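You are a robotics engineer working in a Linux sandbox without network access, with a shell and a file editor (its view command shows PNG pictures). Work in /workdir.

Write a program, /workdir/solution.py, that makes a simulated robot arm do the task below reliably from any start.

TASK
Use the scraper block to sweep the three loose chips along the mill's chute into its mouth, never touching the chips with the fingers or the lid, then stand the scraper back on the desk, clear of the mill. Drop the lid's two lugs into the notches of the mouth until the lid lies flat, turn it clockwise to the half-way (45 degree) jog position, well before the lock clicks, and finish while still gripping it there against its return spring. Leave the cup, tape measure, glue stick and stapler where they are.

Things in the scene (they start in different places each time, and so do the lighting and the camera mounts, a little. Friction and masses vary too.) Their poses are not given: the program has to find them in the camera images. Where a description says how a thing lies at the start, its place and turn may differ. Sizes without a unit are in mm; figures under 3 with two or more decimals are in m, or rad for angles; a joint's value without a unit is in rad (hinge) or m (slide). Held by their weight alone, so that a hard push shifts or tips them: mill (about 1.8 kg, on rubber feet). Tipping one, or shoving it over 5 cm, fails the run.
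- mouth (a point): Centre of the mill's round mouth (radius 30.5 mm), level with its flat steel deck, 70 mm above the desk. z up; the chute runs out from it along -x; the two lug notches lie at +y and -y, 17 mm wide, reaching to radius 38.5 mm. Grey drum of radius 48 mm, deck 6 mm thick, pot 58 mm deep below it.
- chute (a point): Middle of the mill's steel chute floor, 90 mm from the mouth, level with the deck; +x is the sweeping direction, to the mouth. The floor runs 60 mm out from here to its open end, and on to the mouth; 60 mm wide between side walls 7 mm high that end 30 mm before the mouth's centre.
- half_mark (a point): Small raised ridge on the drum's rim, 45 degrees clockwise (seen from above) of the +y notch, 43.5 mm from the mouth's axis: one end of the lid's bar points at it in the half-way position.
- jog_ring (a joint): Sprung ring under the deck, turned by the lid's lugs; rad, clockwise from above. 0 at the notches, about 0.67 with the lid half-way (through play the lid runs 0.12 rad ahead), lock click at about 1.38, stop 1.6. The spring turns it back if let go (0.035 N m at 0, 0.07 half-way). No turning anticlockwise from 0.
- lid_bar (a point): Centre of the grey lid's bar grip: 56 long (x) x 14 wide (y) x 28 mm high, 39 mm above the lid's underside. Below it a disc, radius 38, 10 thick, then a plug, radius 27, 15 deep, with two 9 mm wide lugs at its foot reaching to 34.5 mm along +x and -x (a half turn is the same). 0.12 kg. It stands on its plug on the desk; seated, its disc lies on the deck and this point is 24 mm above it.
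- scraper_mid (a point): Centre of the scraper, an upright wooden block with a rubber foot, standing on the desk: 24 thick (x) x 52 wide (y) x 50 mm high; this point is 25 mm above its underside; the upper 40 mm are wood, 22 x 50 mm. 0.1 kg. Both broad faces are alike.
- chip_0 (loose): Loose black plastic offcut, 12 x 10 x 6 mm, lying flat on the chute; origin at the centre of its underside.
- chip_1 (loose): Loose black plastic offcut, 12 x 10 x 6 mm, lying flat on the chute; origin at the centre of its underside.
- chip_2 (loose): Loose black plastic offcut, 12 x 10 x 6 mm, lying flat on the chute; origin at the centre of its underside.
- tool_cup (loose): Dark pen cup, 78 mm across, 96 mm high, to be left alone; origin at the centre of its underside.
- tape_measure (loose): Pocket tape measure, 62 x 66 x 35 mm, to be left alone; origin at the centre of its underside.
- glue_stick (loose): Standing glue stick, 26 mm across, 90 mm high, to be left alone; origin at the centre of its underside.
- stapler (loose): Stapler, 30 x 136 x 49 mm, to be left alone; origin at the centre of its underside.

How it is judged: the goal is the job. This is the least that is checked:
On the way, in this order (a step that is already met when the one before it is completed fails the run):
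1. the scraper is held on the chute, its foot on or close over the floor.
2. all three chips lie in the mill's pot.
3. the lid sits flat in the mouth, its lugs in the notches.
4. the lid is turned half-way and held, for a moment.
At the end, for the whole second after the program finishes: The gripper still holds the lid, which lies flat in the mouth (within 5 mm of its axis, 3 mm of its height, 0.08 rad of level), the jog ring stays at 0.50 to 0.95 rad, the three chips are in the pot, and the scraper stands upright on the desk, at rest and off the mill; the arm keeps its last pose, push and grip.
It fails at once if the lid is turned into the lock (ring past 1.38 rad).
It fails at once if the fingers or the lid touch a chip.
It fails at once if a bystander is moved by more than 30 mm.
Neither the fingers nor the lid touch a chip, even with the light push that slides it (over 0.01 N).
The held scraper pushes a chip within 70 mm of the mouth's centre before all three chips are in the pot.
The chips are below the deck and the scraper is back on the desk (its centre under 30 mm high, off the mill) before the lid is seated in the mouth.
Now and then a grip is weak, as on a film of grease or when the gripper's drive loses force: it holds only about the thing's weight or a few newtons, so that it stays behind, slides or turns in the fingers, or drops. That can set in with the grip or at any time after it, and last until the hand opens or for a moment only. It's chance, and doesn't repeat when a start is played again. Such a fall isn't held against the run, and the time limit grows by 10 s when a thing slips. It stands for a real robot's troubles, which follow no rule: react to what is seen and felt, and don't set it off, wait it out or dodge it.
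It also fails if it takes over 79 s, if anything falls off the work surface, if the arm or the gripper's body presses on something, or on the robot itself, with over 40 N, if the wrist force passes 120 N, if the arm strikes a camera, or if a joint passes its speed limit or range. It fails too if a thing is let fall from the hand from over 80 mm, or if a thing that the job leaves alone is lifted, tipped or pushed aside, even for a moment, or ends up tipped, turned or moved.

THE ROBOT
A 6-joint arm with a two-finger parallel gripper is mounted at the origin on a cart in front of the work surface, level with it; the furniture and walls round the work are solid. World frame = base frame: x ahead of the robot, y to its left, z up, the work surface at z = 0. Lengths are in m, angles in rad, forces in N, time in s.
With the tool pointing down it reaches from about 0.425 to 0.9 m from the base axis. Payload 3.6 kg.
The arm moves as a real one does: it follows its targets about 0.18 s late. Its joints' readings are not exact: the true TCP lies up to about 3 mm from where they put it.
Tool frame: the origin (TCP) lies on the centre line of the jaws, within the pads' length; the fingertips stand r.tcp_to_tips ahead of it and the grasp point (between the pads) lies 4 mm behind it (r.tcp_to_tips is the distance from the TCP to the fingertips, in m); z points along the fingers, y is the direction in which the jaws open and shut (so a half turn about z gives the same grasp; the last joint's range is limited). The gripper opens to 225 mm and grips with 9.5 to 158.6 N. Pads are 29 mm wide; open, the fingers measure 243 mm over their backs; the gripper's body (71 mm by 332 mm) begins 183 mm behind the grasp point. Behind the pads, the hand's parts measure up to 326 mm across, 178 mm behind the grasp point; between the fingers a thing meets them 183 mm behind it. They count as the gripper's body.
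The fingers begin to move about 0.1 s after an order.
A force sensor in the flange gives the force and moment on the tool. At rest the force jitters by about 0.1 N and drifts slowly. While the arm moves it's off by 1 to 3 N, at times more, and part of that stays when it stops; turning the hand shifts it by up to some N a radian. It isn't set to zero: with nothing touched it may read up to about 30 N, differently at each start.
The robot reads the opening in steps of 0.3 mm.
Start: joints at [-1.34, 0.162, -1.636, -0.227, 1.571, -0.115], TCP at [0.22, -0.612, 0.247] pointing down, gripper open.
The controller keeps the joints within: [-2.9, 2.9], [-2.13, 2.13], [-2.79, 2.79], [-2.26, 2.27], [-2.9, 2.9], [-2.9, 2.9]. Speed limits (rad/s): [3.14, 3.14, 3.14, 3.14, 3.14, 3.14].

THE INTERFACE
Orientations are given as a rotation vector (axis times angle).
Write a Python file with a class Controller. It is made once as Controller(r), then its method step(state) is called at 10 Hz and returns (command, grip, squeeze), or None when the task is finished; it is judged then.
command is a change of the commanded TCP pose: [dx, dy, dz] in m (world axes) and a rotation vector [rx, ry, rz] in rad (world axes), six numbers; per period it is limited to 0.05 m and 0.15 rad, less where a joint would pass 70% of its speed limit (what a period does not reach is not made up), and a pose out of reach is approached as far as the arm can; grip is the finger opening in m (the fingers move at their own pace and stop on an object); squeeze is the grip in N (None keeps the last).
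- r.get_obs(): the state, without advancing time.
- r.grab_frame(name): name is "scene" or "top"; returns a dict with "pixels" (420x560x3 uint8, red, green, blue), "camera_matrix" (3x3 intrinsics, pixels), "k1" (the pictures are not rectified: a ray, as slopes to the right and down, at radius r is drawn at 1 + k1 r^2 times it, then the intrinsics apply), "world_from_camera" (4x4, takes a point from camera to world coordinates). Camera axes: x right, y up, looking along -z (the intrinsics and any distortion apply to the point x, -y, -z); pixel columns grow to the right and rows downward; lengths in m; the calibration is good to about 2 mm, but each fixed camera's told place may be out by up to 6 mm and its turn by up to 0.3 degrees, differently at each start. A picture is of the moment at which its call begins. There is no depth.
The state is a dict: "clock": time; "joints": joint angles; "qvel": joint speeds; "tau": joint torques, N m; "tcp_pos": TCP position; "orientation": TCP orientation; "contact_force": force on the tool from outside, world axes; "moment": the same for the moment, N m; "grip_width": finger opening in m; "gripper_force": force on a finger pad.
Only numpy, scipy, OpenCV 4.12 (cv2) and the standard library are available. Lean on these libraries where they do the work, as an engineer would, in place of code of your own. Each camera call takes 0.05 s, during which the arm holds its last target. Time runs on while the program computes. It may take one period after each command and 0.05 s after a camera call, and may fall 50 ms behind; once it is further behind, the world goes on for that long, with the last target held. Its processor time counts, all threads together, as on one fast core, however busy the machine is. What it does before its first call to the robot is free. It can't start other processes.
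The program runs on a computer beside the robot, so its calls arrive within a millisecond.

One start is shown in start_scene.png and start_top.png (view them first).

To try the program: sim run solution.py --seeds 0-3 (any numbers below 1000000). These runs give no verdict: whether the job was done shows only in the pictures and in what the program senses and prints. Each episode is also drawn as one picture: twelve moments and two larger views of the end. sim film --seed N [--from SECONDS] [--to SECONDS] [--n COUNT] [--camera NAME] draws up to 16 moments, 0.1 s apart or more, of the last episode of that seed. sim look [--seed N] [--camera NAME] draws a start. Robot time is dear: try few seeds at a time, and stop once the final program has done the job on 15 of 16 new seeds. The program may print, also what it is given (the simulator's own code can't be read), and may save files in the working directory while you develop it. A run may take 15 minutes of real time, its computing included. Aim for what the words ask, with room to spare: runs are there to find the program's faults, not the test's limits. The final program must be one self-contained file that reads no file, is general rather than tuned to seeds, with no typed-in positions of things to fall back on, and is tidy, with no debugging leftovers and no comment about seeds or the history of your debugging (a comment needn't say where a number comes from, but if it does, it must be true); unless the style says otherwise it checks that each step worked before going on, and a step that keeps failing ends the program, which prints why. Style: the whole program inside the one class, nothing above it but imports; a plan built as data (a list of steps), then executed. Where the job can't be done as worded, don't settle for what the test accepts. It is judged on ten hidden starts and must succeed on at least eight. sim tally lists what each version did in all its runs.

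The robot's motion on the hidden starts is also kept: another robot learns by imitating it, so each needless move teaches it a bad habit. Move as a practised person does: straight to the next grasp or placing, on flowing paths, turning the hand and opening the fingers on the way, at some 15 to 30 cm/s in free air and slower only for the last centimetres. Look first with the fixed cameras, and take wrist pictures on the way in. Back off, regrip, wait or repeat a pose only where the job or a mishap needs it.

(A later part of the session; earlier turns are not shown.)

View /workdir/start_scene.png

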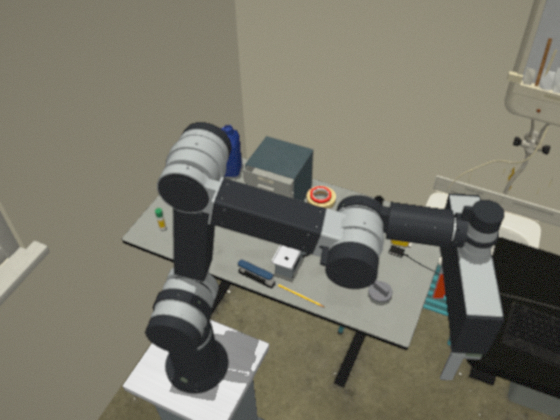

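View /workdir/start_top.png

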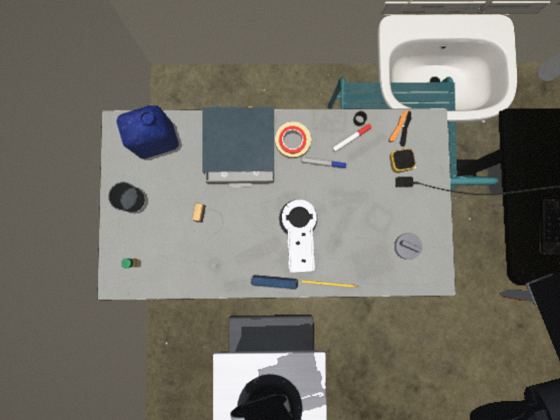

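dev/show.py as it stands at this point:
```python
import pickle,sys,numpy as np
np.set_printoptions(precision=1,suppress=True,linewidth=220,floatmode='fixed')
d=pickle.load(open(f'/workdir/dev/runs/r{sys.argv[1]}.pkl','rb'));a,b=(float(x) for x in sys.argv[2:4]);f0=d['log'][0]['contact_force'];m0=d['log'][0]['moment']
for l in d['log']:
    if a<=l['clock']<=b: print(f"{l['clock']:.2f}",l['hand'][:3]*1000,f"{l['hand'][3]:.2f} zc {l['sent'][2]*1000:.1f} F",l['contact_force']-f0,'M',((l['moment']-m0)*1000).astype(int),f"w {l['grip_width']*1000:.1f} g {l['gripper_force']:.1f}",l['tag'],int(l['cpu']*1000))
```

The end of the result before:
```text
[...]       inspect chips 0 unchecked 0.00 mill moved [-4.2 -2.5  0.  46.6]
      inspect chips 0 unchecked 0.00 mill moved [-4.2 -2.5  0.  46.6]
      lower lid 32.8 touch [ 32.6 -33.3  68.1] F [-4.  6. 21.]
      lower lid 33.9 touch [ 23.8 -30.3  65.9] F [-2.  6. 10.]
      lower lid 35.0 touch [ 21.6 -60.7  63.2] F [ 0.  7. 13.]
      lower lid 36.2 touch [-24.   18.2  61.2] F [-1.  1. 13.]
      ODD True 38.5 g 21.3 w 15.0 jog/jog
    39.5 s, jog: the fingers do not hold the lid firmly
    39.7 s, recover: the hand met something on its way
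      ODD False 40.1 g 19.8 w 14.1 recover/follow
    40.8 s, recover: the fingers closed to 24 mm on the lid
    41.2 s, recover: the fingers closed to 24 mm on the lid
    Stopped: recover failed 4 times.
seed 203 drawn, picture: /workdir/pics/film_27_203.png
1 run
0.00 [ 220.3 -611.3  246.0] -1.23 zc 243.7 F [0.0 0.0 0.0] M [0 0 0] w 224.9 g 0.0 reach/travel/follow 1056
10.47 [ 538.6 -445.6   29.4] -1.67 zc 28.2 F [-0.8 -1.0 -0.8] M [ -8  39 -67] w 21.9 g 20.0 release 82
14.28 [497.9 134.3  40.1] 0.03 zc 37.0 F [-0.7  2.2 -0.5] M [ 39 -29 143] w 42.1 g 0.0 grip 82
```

```bash
cd /workdir; python3 dev/show.py 22 4.8 6.3;python3 dev/show.py 22 9.6 10.8; echo; python3 dev/show.py 21 4.6 5.9; echo;  python3 dev/show.py 23 6.5 7.6; echo; python3 dev/show.py 23 32.3 40.9
```

```text
4.88 [ 433.5 -253.7  100.6] -1.82 zc 99.7 F [ 0.1 -0.7 -0.6] M [-81 -48 123] w 21.9 g 20.0 sweep/skim/skim 0
4.97 [ 433.6 -253.6  100.0] -1.82 zc 99.7 F [-0.1 -1.3  0.1] M [-109  -40  114] w 21.9 g 20.0 sweep/skim/skim 0
5.08 [ 433.6 -253.1   98.9] -1.82 zc 99.9 F [-8.1 -0.4 26.5] M [ 331 3174   88] w 21.9 g 20.0 sweep/skim/skim 0
5.17 [ 434.1 -253.8   98.3] -1.82 zc 99.9 F [-27.0   8.8  39.0] M [3293 9361   67] w 22.2 g 20.2 sweep/skim/skim 0
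5.28 [ 435.2 -254.3   98.2] -1.82 zc 99.9 F [-22.8   5.7  35.7] M [2323 8192   65] w 21.9 g 20.1 sweep/skim/skim 0
5.38 [ 435.8 -254.5   98.2] -1.82 zc 99.9 F [-22.7   5.5  34.9] M [2269 8095  103] w 21.9 g 20.1 sweep/skim/skim 0
5.47 [ 436.0 -254.6   98.2] -1.82 zc 99.9 F [-22.7   6.1  34.8] M [2440 8061   94] w 21.9 g 20.1 sweep/skim/skim 0
5.58 [ 436.1 -254.7   98.2] -1.82 zc 99.9 F [-22.6   6.7  35.1] M [2557 8042   63] w 21.9 g 20.1 sweep/skim/skim 0
5.67 [ 436.1 -254.7   98.2] -1.82 zc 99.9 F [-22.5   6.7  34.9] M [2596 8032   82] w 21.9 g 20.1 sweep/skim/skim 0
5.78 [ 436.1 -254.7   98.2] -1.82 zc 99.9 F [-22.6   6.7  35.0] M [2650 8044   92] w 21.9 g 20.1 sweep/skim/skim 0
5.88 [ 436.2 -254.7   98.2] -1.82 zc 99.9 F [-22.4   6.8  35.1] M [2661 8039   86] w 21.9 g 20.1 sweep/skim/skim 0
5.97 [ 436.1 -254.7   98.1] -1.82 zc 99.9 F [-22.6   7.0  35.1] M [2719 8023   93] w 21.9 g 20.1 sweep/skim/skim 0
6.08 [ 436.2 -254.8   98.2] -1.82 zc 99.9 F [-22.5   7.0  35.0] M [2734 8015   98] w 21.9 g 20.1 sweep/skim/skim 0
6.17 [ 436.2 -254.8   98.2] -1.82 zc 99.9 F [-22.6   7.1  35.1] M [2752 8032   76] w 21.9 g 20.1 sweep/skim/skim 0
6.28 [ 436.3 -254.8   98.2] -1.82 zc 99.9 F [-22.6   7.2  35.1] M [2782 8006  109] w 21.9 g 20.1 sweep/skim/skim 0
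9.68 [ 437.3 -259.5   98.2] -1.82 zc 99.9 F [-4.7 16.7 26.9] M [6141 1644  157] w 21.9 g 20.0 sweep/skim/skim 0
9.78 [ 437.1 -260.3   98.2] -1.82 zc 99.9 F [-6.3 17.0 28.4] M [6165 2309  177] w 21.9 g 20.0 sweep/skim/skim 0
9.88 [ 437.0 -261.3   98.2] -1.82 zc 103.4 F [ 2.9  8.0 14.0] M [ 2828 -1069   152] w 21.9 g 20.0 recover/set_down/travel 0
9.97 [ 436.8 -261.9   98.2] -1.82 zc 111.4 F [-1.4 12.7 19.1] M [4589  366  138] w 21.9 g 20.0 recover/set_down/travel 0
10.07 [ 436.5 -261.5   98.5] -1.82 zc 103.6 F [6.7 4.7 0.1] M [ 1685 -2426   271] w 21.9 g 20.0 recover/set_down/travel 2
10.18 [ 434.7 -260.6  100.8] -1.82 zc 111.5 F [-0.6 -0.5 -0.0] M [-72  -7 118] w 21.9 g 20.0 recover/set_down/travel 0
10.28 [ 434.9 -261.1  102.5] -1.82 zc 119.5 F [-0.2 -0.5 -1.7] M [ 25 -88 111] w 21.9 g 20.0 recover/set_down/travel 0
10.38 [ 435.2 -261.9  106.5] -1.82 zc 127.4 F [-0.1  1.2 -1.9] M [ 147 -150  121] w 21.9 g 20.0 recover/set_down/travel 0
10.47 [ 434.2 -268.5  114.0] -1.85 zc 130.2 F [ 0.1  2.0 -0.5] M [ 191 -174  141] w 21.9 g 20.0 recover/set_down/travel 0
10.57 [ 430.3 -281.8  121.9] -1.90 zc 126.1 F [-0.1  1.9  2.9] M [ 147 -137  124] w 21.9 g 20.0 recover/set_down/lower 0
10.68 [ 424.7 -300.7  128.8] -1.98 zc 117.8 F [-2.2 -0.9  1.8] M [  6 -20 140] w 21.9 g 20.0 recover/set_down/lower 0
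10.78 [ 418.2 -320.7  130.6] -2.07 zc 105.5 F [ 0.9 -1.9  3.1] M [-365 -128  138] w 21.9 g 20.0 recover/set_down/lower 0

4.60 [ 435.1 -248.4  110.5] -1.83 zc 102.8 F [ 0.2 -1.6 -0.7] M [-49 -50 124] w 21.9 g 20.0 sweep/lower/lower 0
4.70 [ 435.0 -248.1  107.1] -1.82 zc 102.2 F [-0.2 -1.6 -0.4] M [-66 -33 129] w 21.9 g 20.0 sweep/lower/lower 0
4.80 [ 435.1 -248.1  105.1] -1.82 zc 102.2 F [-0.4 -3.5 -0.0] M [-991    3   91] w 21.9 g 20.0 sweep/lower/lower 0
4.90 [ 435.2 -248.2  104.0] -1.82 zc 102.2 F [-0.6 -3.7  1.3] M [-1133   244   112] w 21.9 g 20.0 sweep/lower/lower 0
5.00 [ 435.2 -248.2  103.4] -1.82 zc 102.7 F [-0.9 -4.1  1.8] M [-1315   238    98] w 21.9 g 20.0 sweep/skim/skim 0
5.10 [ 435.1 -248.2  103.1] -1.82 zc 102.7 F [-0.8 -4.8  2.2] M [-1512   151    87] w 21.9 g 20.0 sweep/skim/skim 1
5.20 [ 434.8 -247.9  101.8] -1.82 zc 102.7 F [-1.1 -8.8  5.0] M [-2755   210    73] w 21.9 g 20.0 sweep/skim/skim 0
5.30 [ 435.3 -247.0   99.5] -1.82 zc 100.7 F [-5.3 -5.1  1.5] M [-1790  1420   141] w 21.9 g 20.0 sweep/skim/skim 0
5.40 [ 439.5 -248.0   99.0] -1.82 zc 100.0 F [-16.0   1.3  21.2] M [ 611 5549  143] w 21.9 g 20.0 sweep/skim/skim 0
5.50 [ 445.4 -250.0   98.6] -1.81 zc 100.0 F [-29.9   8.3  41.9] M [ 3172 10620    78] w 22.2 g 20.0 sweep/skim/skim 0
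5.60 [ 449.4 -251.4   98.3] -1.81 zc 100.0 F [-24.2   7.7  44.2] M [2794 9157   20] w 21.9 g 20.1 sweep/skim/skim 0
5.70 [ 451.1 -251.9   98.2] -1.81 zc 100.0 F [-25.9   6.0  43.2] M [2520 9203   57] w 21.9 g 20.2 sweep/skim/skim 0
5.80 [ 451.4 -252.0   98.0] -1.81 zc 100.0 F [-25.6   6.1  42.3] M [2522 9313   60] w 21.9 g 20.1 sweep/skim/skim 0
5.90 [ 451.4 -252.0   97.8] -1.81 zc 100.0 F [-29.2   7.4  46.4] M [ 3004 10531    43] w 21.9 g 20.2 sweep/skim/skim 0

6.55 [ 466.2 -153.5   98.9] -1.87 zc 90.9 F [-0.4  2.2 -1.1] M [-202  -41 -108] w 21.9 g 20.0 sweep/lower/lower 0
6.65 [ 466.6 -153.9   97.0] -1.86 zc 97.5 F [-25.4   9.7  40.3] M [2825 8943 -131] w 22.2 g 20.2 sweep/lower/lower 0
6.75 [ 466.4 -154.0   95.7] -1.87 zc 96.7 F [-24.6   9.7  37.6] M [2707 8646 -130] w 22.2 g 20.2 sweep/skim/skim 0
6.85 [ 466.3 -154.0   95.6] -1.87 zc 96.7 F [-22.6   9.0  43.3] M [2403 7880 -127] w 21.9 g 20.1 sweep/skim/skim 0
6.95 [ 466.0 -153.9   95.6] -1.87 zc 96.7 F [-3.2  1.1 28.5] M [-398  766 -117] w 21.9 g 20.0 sweep/skim/skim 0
7.05 [ 466.0 -153.9   95.7] -1.87 zc 96.7 F [ 2.5  0.2 20.8] M [ -842 -1219  -111] w 21.9 g 20.0 sweep/skim/skim 0
7.15 [ 466.0 -153.8   95.7] -1.87 zc 96.7 F [ 4.7  0.3 18.6] M [ -756 -1926  -100] w 21.9 g 20.0 sweep/skim/skim 0
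7.25 [ 466.0 -153.9   95.7] -1.87 zc 96.7 F [ 5.2  0.8 18.3] M [ -539 -2226  -116] w 21.9 g 20.0 sweep/skim/skim 0
7.35 [ 465.9 -153.9   95.7] -1.86 zc 96.7 F [ 5.8  1.6 18.2] M [ -274 -2358   -94] w 21.9 g 20.0 sweep/skim/skim 0
7.45 [ 465.9 -154.0   95.7] -1.86 zc 96.7 F [ 5.9  2.3 18.1] M [  -14 -2502  -115] w 21.9 g 20.0 sweep/skim/skim 0
7.55 [ 465.9 -154.0   95.6] -1.86 zc 96.7 F [ 6.2  3.2 18.2] M [  305 -2635  -112] w 21.9 g 20.0 sweep/skim/skim 0

32.35 [ 583.8 -205.1  115.3] -1.83 zc 104.9 F [-0.0  2.9 -2.3] M [-112   -4  -81] w 13.9 g 20.0 seat/lower/lower 0
32.45 [ 583.6 -204.3  110.9] -1.83 zc 102.5 F [-1.2  1.5 -1.5] M [-135    4  -99] w 13.9 g 20.0 seat/lower/lower 0
32.55 [ 583.6 -203.8  107.7] -1.82 zc 100.0 F [-1.0  1.2 -0.7] M [-126    0 -108] w 13.9 g 20.0 seat/lower/lower 0
32.65 [ 585.0 -204.1  106.5] -1.82 zc 107.0 F [-1.5  5.3 15.1] M [692 258 -96] w 13.9 g 20.0 seat/lower/lower 0
32.75 [ 585.9 -204.3  105.8] -1.82 zc 108.5 F [-4.9  7.7 20.5] M [1456 1286 -104] w 13.9 g 20.0 seat/follow 1
32.85 [ 585.9 -204.3  105.8] -1.82 zc 109.7 F [-5.1  6.8 21.8] M [1190 1340 -118] w 13.9 g 20.0 seat/lower/lower 0
32.95 [ 584.9 -203.7  105.3] -1.82 zc 110.3 F [ 6.8  3.0 18.7] M [  -40 -2893    65] w 14.1 g 20.2 seat/lower/lower 0
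33.05 [ 583.5 -202.9  105.2] -1.82 zc 110.3 F [ 4.9  1.6 12.8] M [ -278 -2060    -8] w 13.9 g 20.0 seat/lower/lower 0
33.15 [ 582.5 -202.0  105.3] -1.82 zc 108.2 F [5.0 3.0 6.8] M [  259 -2056   -36] w 13.9 g 20.0 seat/lower/lower 0
33.25 [ 582.2 -201.5  105.5] -1.82 zc 105.7 F [3.3 2.5 2.9] M [  135 -1348   -45] w 13.9 g 19.9 seat/lower/lower 0
33.35 [ 582.2 -201.2  105.7] -1.82 zc 103.2 F [0.7 2.4 0.3] M [ 126 -546  -80] w 13.9 g 19.9 seat/lower/lower 0
33.45 [ 582.2 -201.1  105.7] -1.82 zc 100.7 F [ 0.7  1.9 -0.1] M [  -5 -460  -65] w 13.9 g 19.9 seat/lower/lower 0
33.55 [ 582.2 -201.0  105.4] -1.82 zc 98.2 F [0.2 3.2 3.9] M [ 478 -198 -105] w 13.9 g 19.9 seat/lower/lower 0
33.65 [ 582.7 -201.1  105.1] -1.82 zc 96.0 F [-0.4  4.1  4.2] M [ 759  -18 -126] w 13.9 g 19.9 seat/lower/lower 0
33.75 [ 583.5 -201.4  104.4] -1.82 zc 104.9 F [-2.1  7.5 13.7] M [1818  353 -215] w 13.9 g 20.0 seat/lower/lower 0
33.85 [ 584.0 -201.4  103.6] -1.82 zc 106.4 F [-2.2  8.9 14.4] M [2251  496 -189] w 13.9 g 20.0 seat/follow 0
33.95 [ 583.7 -201.2  103.4] -1.82 zc 108.2 F [ 5.5  6.8 14.4] M [ 1350 -2291    20] w 13.9 g 20.0 seat/lower/lower 0
34.05 [ 582.4 -200.1  103.7] -1.82 zc 109.4 F [8.0 5.4 8.1] M [ 1200 -3090    15] w 13.9 g 20.0 seat/lower/lower 0
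34.15 [ 580.9 -199.0  104.1] -1.82 zc 110.0 F [6.8 4.3 1.4] M [  832 -2655   -24] w 13.9 g 20.0 seat/lower/lower 0
34.25 [ 579.9 -198.3  104.9] -1.82 zc 108.4 F [5.1 2.9 0.9] M [  317 -2320   -77] w 13.9 g 20.0 seat/lower/lower 0
34.35 [ 579.4 -197.9  105.6] -1.82 zc 105.9 F [ 3.3 -0.4 -0.4] M [ -996 -1550  -102] w 13.9 g 20.0 seat/lower/lower 0
34.45 [ 579.2 -197.8  105.8] -1.82 zc 103.4 F [ 1.1 -1.1  0.9] M [-1173  -559  -121] w 13.9 g 20.0 seat/lower/lower 0
34.55 [ 579.2 -197.8  105.8] -1.82 zc 100.9 F [ 1.1 -1.3  1.0] M [-1287  -568  -110] w 13.9 g 20.0 seat/lower/lower 0
34.65 [ 579.9 -198.0  106.3] -1.82 zc 98.4 F [-0.9  2.0 -2.2] M [-244  108  -90] w 13.9 g 20.0 seat/lower/lower 0
34.75 [ 582.9 -199.3  107.6] -1.82 zc 96.1 F [-0.2  1.9 -0.8] M [-136  -15  -73] w 13.9 g 20.0 seat/lower/lower 0
34.85 [ 583.2 -199.4  104.9] -1.82 zc 94.4 F [-0.2  1.2 -0.8] M [-130  -21  -97] w 13.9 g 20.0 seat/lower/lower 0
34.95 [ 583.6 -199.3  102.2] -1.82 zc 102.7 F [-0.7  7.0 12.4] M [1280  117 -141] w 13.9 g 20.0 seat/lower/lower 0
35.05 [ 583.8 -199.1  100.9] -1.82 zc 104.2 F [-0.1  8.5 12.3] M [1786 -129 -124] w 13.9 g 20.0 seat/follow 0
35.15 [ 583.6 -198.9  100.8] -1.82 zc 106.7 F [ 5.8  6.6 15.1] M [ 1206 -2384    85] w 13.9 g 20.0 seat/lower/lower 0
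35.25 [ 582.2 -198.1  101.0] -1.82 zc 108.5 F [9.7 6.2 8.2] M [ 1327 -3801    60] w 13.9 g 20.0 seat/lower/lower 0
35.35 [ 580.6 -197.1  101.5] -1.82 zc 109.7 F [6.8 2.8 0.9] M [  221 -2766   -24] w 13.9 g 20.0 seat/lower/lower 0
35.45 [ 579.7 -196.4  102.7] -1.82 zc 108.8 F [ 5.7  1.6 -0.5] M [ -277 -2316  -115] w 13.9 g 20.0 seat/lower/lower 0
35.55 [ 579.4 -195.8  103.9] -1.82 zc 106.3 F [ 5.3 -0.4 -2.5] M [ -967 -2159  -240] w 13.9 g 20.0 seat/lower/lower 0
35.65 [ 579.4 -195.4  104.2] -1.82 zc 103.8 F [ 4.5 -0.8 -1.4] M [-1229 -2069  -249] w 13.9 g 20.0 seat/lower/lower 0
35.75 [ 579.5 -195.2  104.2] -1.82 zc 101.3 F [ 4.7 -0.9 -1.4] M [-1267 -2153  -251] w 13.9 g 20.0 seat/lower/lower 0
35.85 [ 580.1 -195.3  104.6] -1.82 zc 98.7 F [-1.1  1.8 -3.0] M [-118   69  -71] w 13.9 g 20.0 seat/lower/lower 0
35.95 [ 581.8 -196.1  105.2] -1.82 zc 96.4 F [-0.2  1.8 -0.4] M [-157  -86  -88] w 13.9 g 20.0 seat/lower/lower 0
36.05 [ 581.6 -195.9  102.6] -1.82 zc 94.5 F [-0.5  1.7 -1.0] M [-150  -20 -114] w 13.9 g 20.0 seat/lower/lower 0
36.15 [ 581.3 -195.8   99.7] -1.82 zc 100.2 F [-0.9  3.3  5.6] M [ 549  -52 -130] w 13.9 g 20.0 seat/lower/lower 0
36.25 [ 582.1 -196.2   99.0] -1.82 zc 100.2 F [-1.8  3.2 11.5] M [ 715  756 -119] w 14.1 g 20.2 seat/release 0
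36.35 [ 582.2 -196.2   99.0] -1.82 zc 100.2 F [-1.6  3.1 12.2] M [ 641  607 -109] w 14.1 g 20.1 seat/release 0
36.45 [ 581.3 -195.8   98.4] -1.82 zc 99.6 F [-0.4  1.8  1.4] M [-228 -114  -79] w 22.4 g 0.0 seat/follow 0
36.55 [ 579.7 -195.0   97.3] -1.82 zc 98.5 F [-0.8  2.1  0.1] M [-144   13  -76] w 33.5 g 0.0 seat/follow 0
36.65 [ 579.3 -194.8   96.9] -1.82 zc 96.7 F [-0.3  1.8  0.1] M [-162    7  -72] w 35.7 g 0.0 seat/follow 0
36.75 [ 579.3 -194.8   97.0] -1.82 zc 95.0 F [-0.4  1.9  0.2] M [-167  -29  -86] w 36.0 g 0.0 seat/arrive 0
36.85 [ 579.3 -194.8   96.9] -1.82 zc 93.8 F [-0.4  2.1  0.3] M [-147  -11  -78] w 36.0 g 0.0 seat/arrive 0
36.95 [ 580.6 -195.4   97.8] -1.82 zc 93.2 F [-1.1  2.1  0.3] M [-147    5  -90] w 36.0 g 0.0 seat/arrive 0
37.05 [ 582.7 -196.4   99.4] -1.82 zc 93.2 F [0.6 0.8 2.3] M [-217 -197  -94] w 36.0 g 0.0 seat/arrive 0
37.15 [ 582.4 -196.6   98.0] -1.82 zc 93.2 F [-0.9  1.9 -0.3] M [-131    0  -73] w 36.0 g 0.0 seat/arrive 0
37.25 [ 581.5 -196.2   96.1] -1.82 zc 93.2 F [-1.0  2.1  0.4] M [-118   14 -110] w 36.0 g 0.0 seat/arrive 0
37.35 [ 581.1 -196.0   95.1] -1.82 zc 93.2 F [-1.1  1.5  0.6] M [-122  -22 -103] w 36.0 g 0.0 seat/arrive 0
37.45 [ 580.9 -195.9   94.4] -1.82 zc 93.2 F [-0.8  1.7  0.3] M [-155    0 -102] w 36.0 g 0.0 seat/close 0
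37.55 [ 580.7 -195.8   94.1] -1.82 zc 93.2 F [-0.7  1.9  0.6] M [-129  -24  -78] w 36.0 g 0.0 seat/close 27
37.70 [ 580.6 -195.8   93.8] -1.82 zc 93.2 F [0.4 1.3 1.1] M [-489 -494  -86] w 21.3 g 0.9 seat/close 0
37.80 [ 581.5 -196.2   94.5] -1.82 zc 93.2 F [0.6 1.0 8.5] M [-398 -167  -59] w 14.4 g 19.6 jog/jog 0
37.90 [ 581.5 -196.2   94.5] -1.82 zc 93.2 F [1.0 0.6 7.7] M [-467 -427  -93] w 14.4 g 19.6 jog/jog 0
38.00 [ 581.5 -196.3   94.5] -1.83 zc 93.2 F [ 0.3 -1.2  7.9] M [-1082  -227     1] w 14.4 g 19.6 jog/jog 0
38.10 [ 581.6 -196.3   94.6] -1.86 zc 93.2 F [ 2.4 -1.5 10.9] M [-1482 -1028   143] w 14.4 g 19.8 jog/jog 0
38.20 [ 581.8 -196.6   94.8] -1.91 zc 93.3 F [ 4.7 -3.6 12.4] M [-2023 -1910   253] w 14.1 g 19.9 jog/jog 0
38.30 [ 582.3 -196.9   95.1] -1.97 zc 93.4 F [ 7.9 -4.9 12.3] M [-2647 -2920   331] w 14.4 g 20.1 jog/jog 0
38.40 [ 581.9 -196.7   94.8] -2.04 zc 93.5 F [-4.6 -0.5  0.3] M [-418 1523  214] w 14.4 g 20.3 jog/jog 0
38.50 [ 581.6 -196.6   94.5] -2.12 zc 93.5 F [-8.5  1.2  1.9] M [ -66 2707  482] w 15.0 g 21.3 jog/jog 0
38.60 [ 581.6 -196.6   94.5] -2.20 zc 93.5 F [-4.4  1.4  0.5] M [-569 1223  500] w 16.3 g 21.6 jog/jog 0
38.70 [ 581.6 -196.8   94.5] -2.27 zc 93.4 F [-2.7 -0.6  0.3] M [-867 1399  577] w 16.9 g 22.4 jog/jog 0
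38.80 [ 581.6 -196.8   94.5] -2.35 zc 93.3 F [-3.0  1.6 -0.2] M [-344 1134  344] w 16.6 g 21.1 jog/jog 0
38.90 [ 581.5 -196.8   94.5] -2.43 zc 93.2 F [-3.7  1.6  0.2] M [-600 1408  451] w 16.6 g 22.0 jog/jog 0
39.00 [ 581.6 -196.8   94.5] -2.50 zc 93.2 F [-3.5  1.8  0.7] M [-396 1139  307] w 16.6 g 21.2 jog/jog 0
39.10 [ 581.6 -196.8   94.5] -2.55 zc 93.1 F [-3.2  1.1  0.4] M [-562 1316  374] w 16.6 g 21.8 jog/jog 0
39.20 [ 581.6 -196.8   94.5] -2.58 zc 93.0 F [-2.9  1.8  0.5] M [-436 1210  309] w 16.6 g 21.4 jog/jog 0
39.30 [ 581.6 -196.8   94.5] -2.60 zc 92.9 F [-3.3  2.1  0.6] M [-538 1279  343] w 16.6 g 21.7 jog/jog 0
39.40 [ 581.6 -196.8   94.5] -2.60 zc 92.8 F [-3.5  2.1  0.3] M [-532 1287  346] w 16.6 g 21.7 jog/jog 0
39.50 [ 581.5 -196.8   94.5] -2.61 zc 94.5 F [-0.7  0.1  3.9] M [-1212   334   329] w 16.6 g 21.7 recover/follow 0
39.60 [ 581.4 -196.7   94.4] -2.61 zc 94.4 F [ 2.1 -1.6  8.0] M [-1923  -599   326] w 16.6 g 21.7 recover/follow 0
39.70 [ 581.2 -196.7   94.3] -2.60 zc 94.3 F [ 6.8 -5.8 14.6] M [-3000 -2235   196] w 16.3 g 20.7 recover/follow 0
39.80 [ 581.1 -196.6   94.3] -2.57 zc 94.2 F [ 7.3 -6.4 13.2] M [-3432 -2611    60] w 15.8 g 19.5 recover/follow 0
39.90 [ 581.1 -196.6   94.3] -2.56 zc 94.1 F [ 7.3 -7.2 13.0] M [-3664 -2568    37] w 15.5 g 19.6 recover/follow 0
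40.00 [ 581.0 -196.7   94.3] -2.53 zc 93.9 F [ 5.5 -8.3 13.5] M [-4025 -1812   -75] w 15.0 g 19.3 recover/follow 0
40.10 [ 581.1 -196.7   94.4] -2.46 zc 93.7 F [10.0 -5.8 16.4] M [-2899 -3826  -486] w 14.1 g 19.8 recover/follow 0
40.20 [ 581.1 -196.6   94.4] -2.36 zc 93.5 F [11.5 -4.6 15.4] M [-2512 -4169  -466] w 14.1 g 19.8 recover/follow 0
40.30 [ 581.1 -196.6   94.4] -2.24 zc 93.4 F [10.9 -4.1 16.1] M [-2144 -3910  -416] w 14.1 g 19.8 recover/release 0
40.40 [ 581.2 -196.7   94.4] -2.12 zc 93.3 F [12.1 -5.4 19.9] M [-2884 -4542  -808] w 15.2 g 20.5 recover/release 0
40.50 [ 580.6 -196.4   93.9] -2.01 zc 93.2 F [-1.2  2.6 -1.1] M [-309 -112 -138] w 23.5 g 0.3 recover/close 0
40.60 [ 580.6 -196.4   93.9] -1.92 zc 93.2 F [-1.5  1.6  0.9] M [-217   11 -100] w 33.8 g 0.0 recover/close 27
40.75 [ 580.9 -196.5   94.2] -1.86 zc 93.9 F [11.3 -3.8 15.1] M [-2047 -4044  -523] w 23.5 g 17.2 recover/follow 0
40.85 [ 580.8 -196.5   94.1] -1.84 zc 93.7 F [ 9.6 -3.0 14.5] M [-1484 -3683  -539] w 23.5 g 17.5 recover/release 0
```

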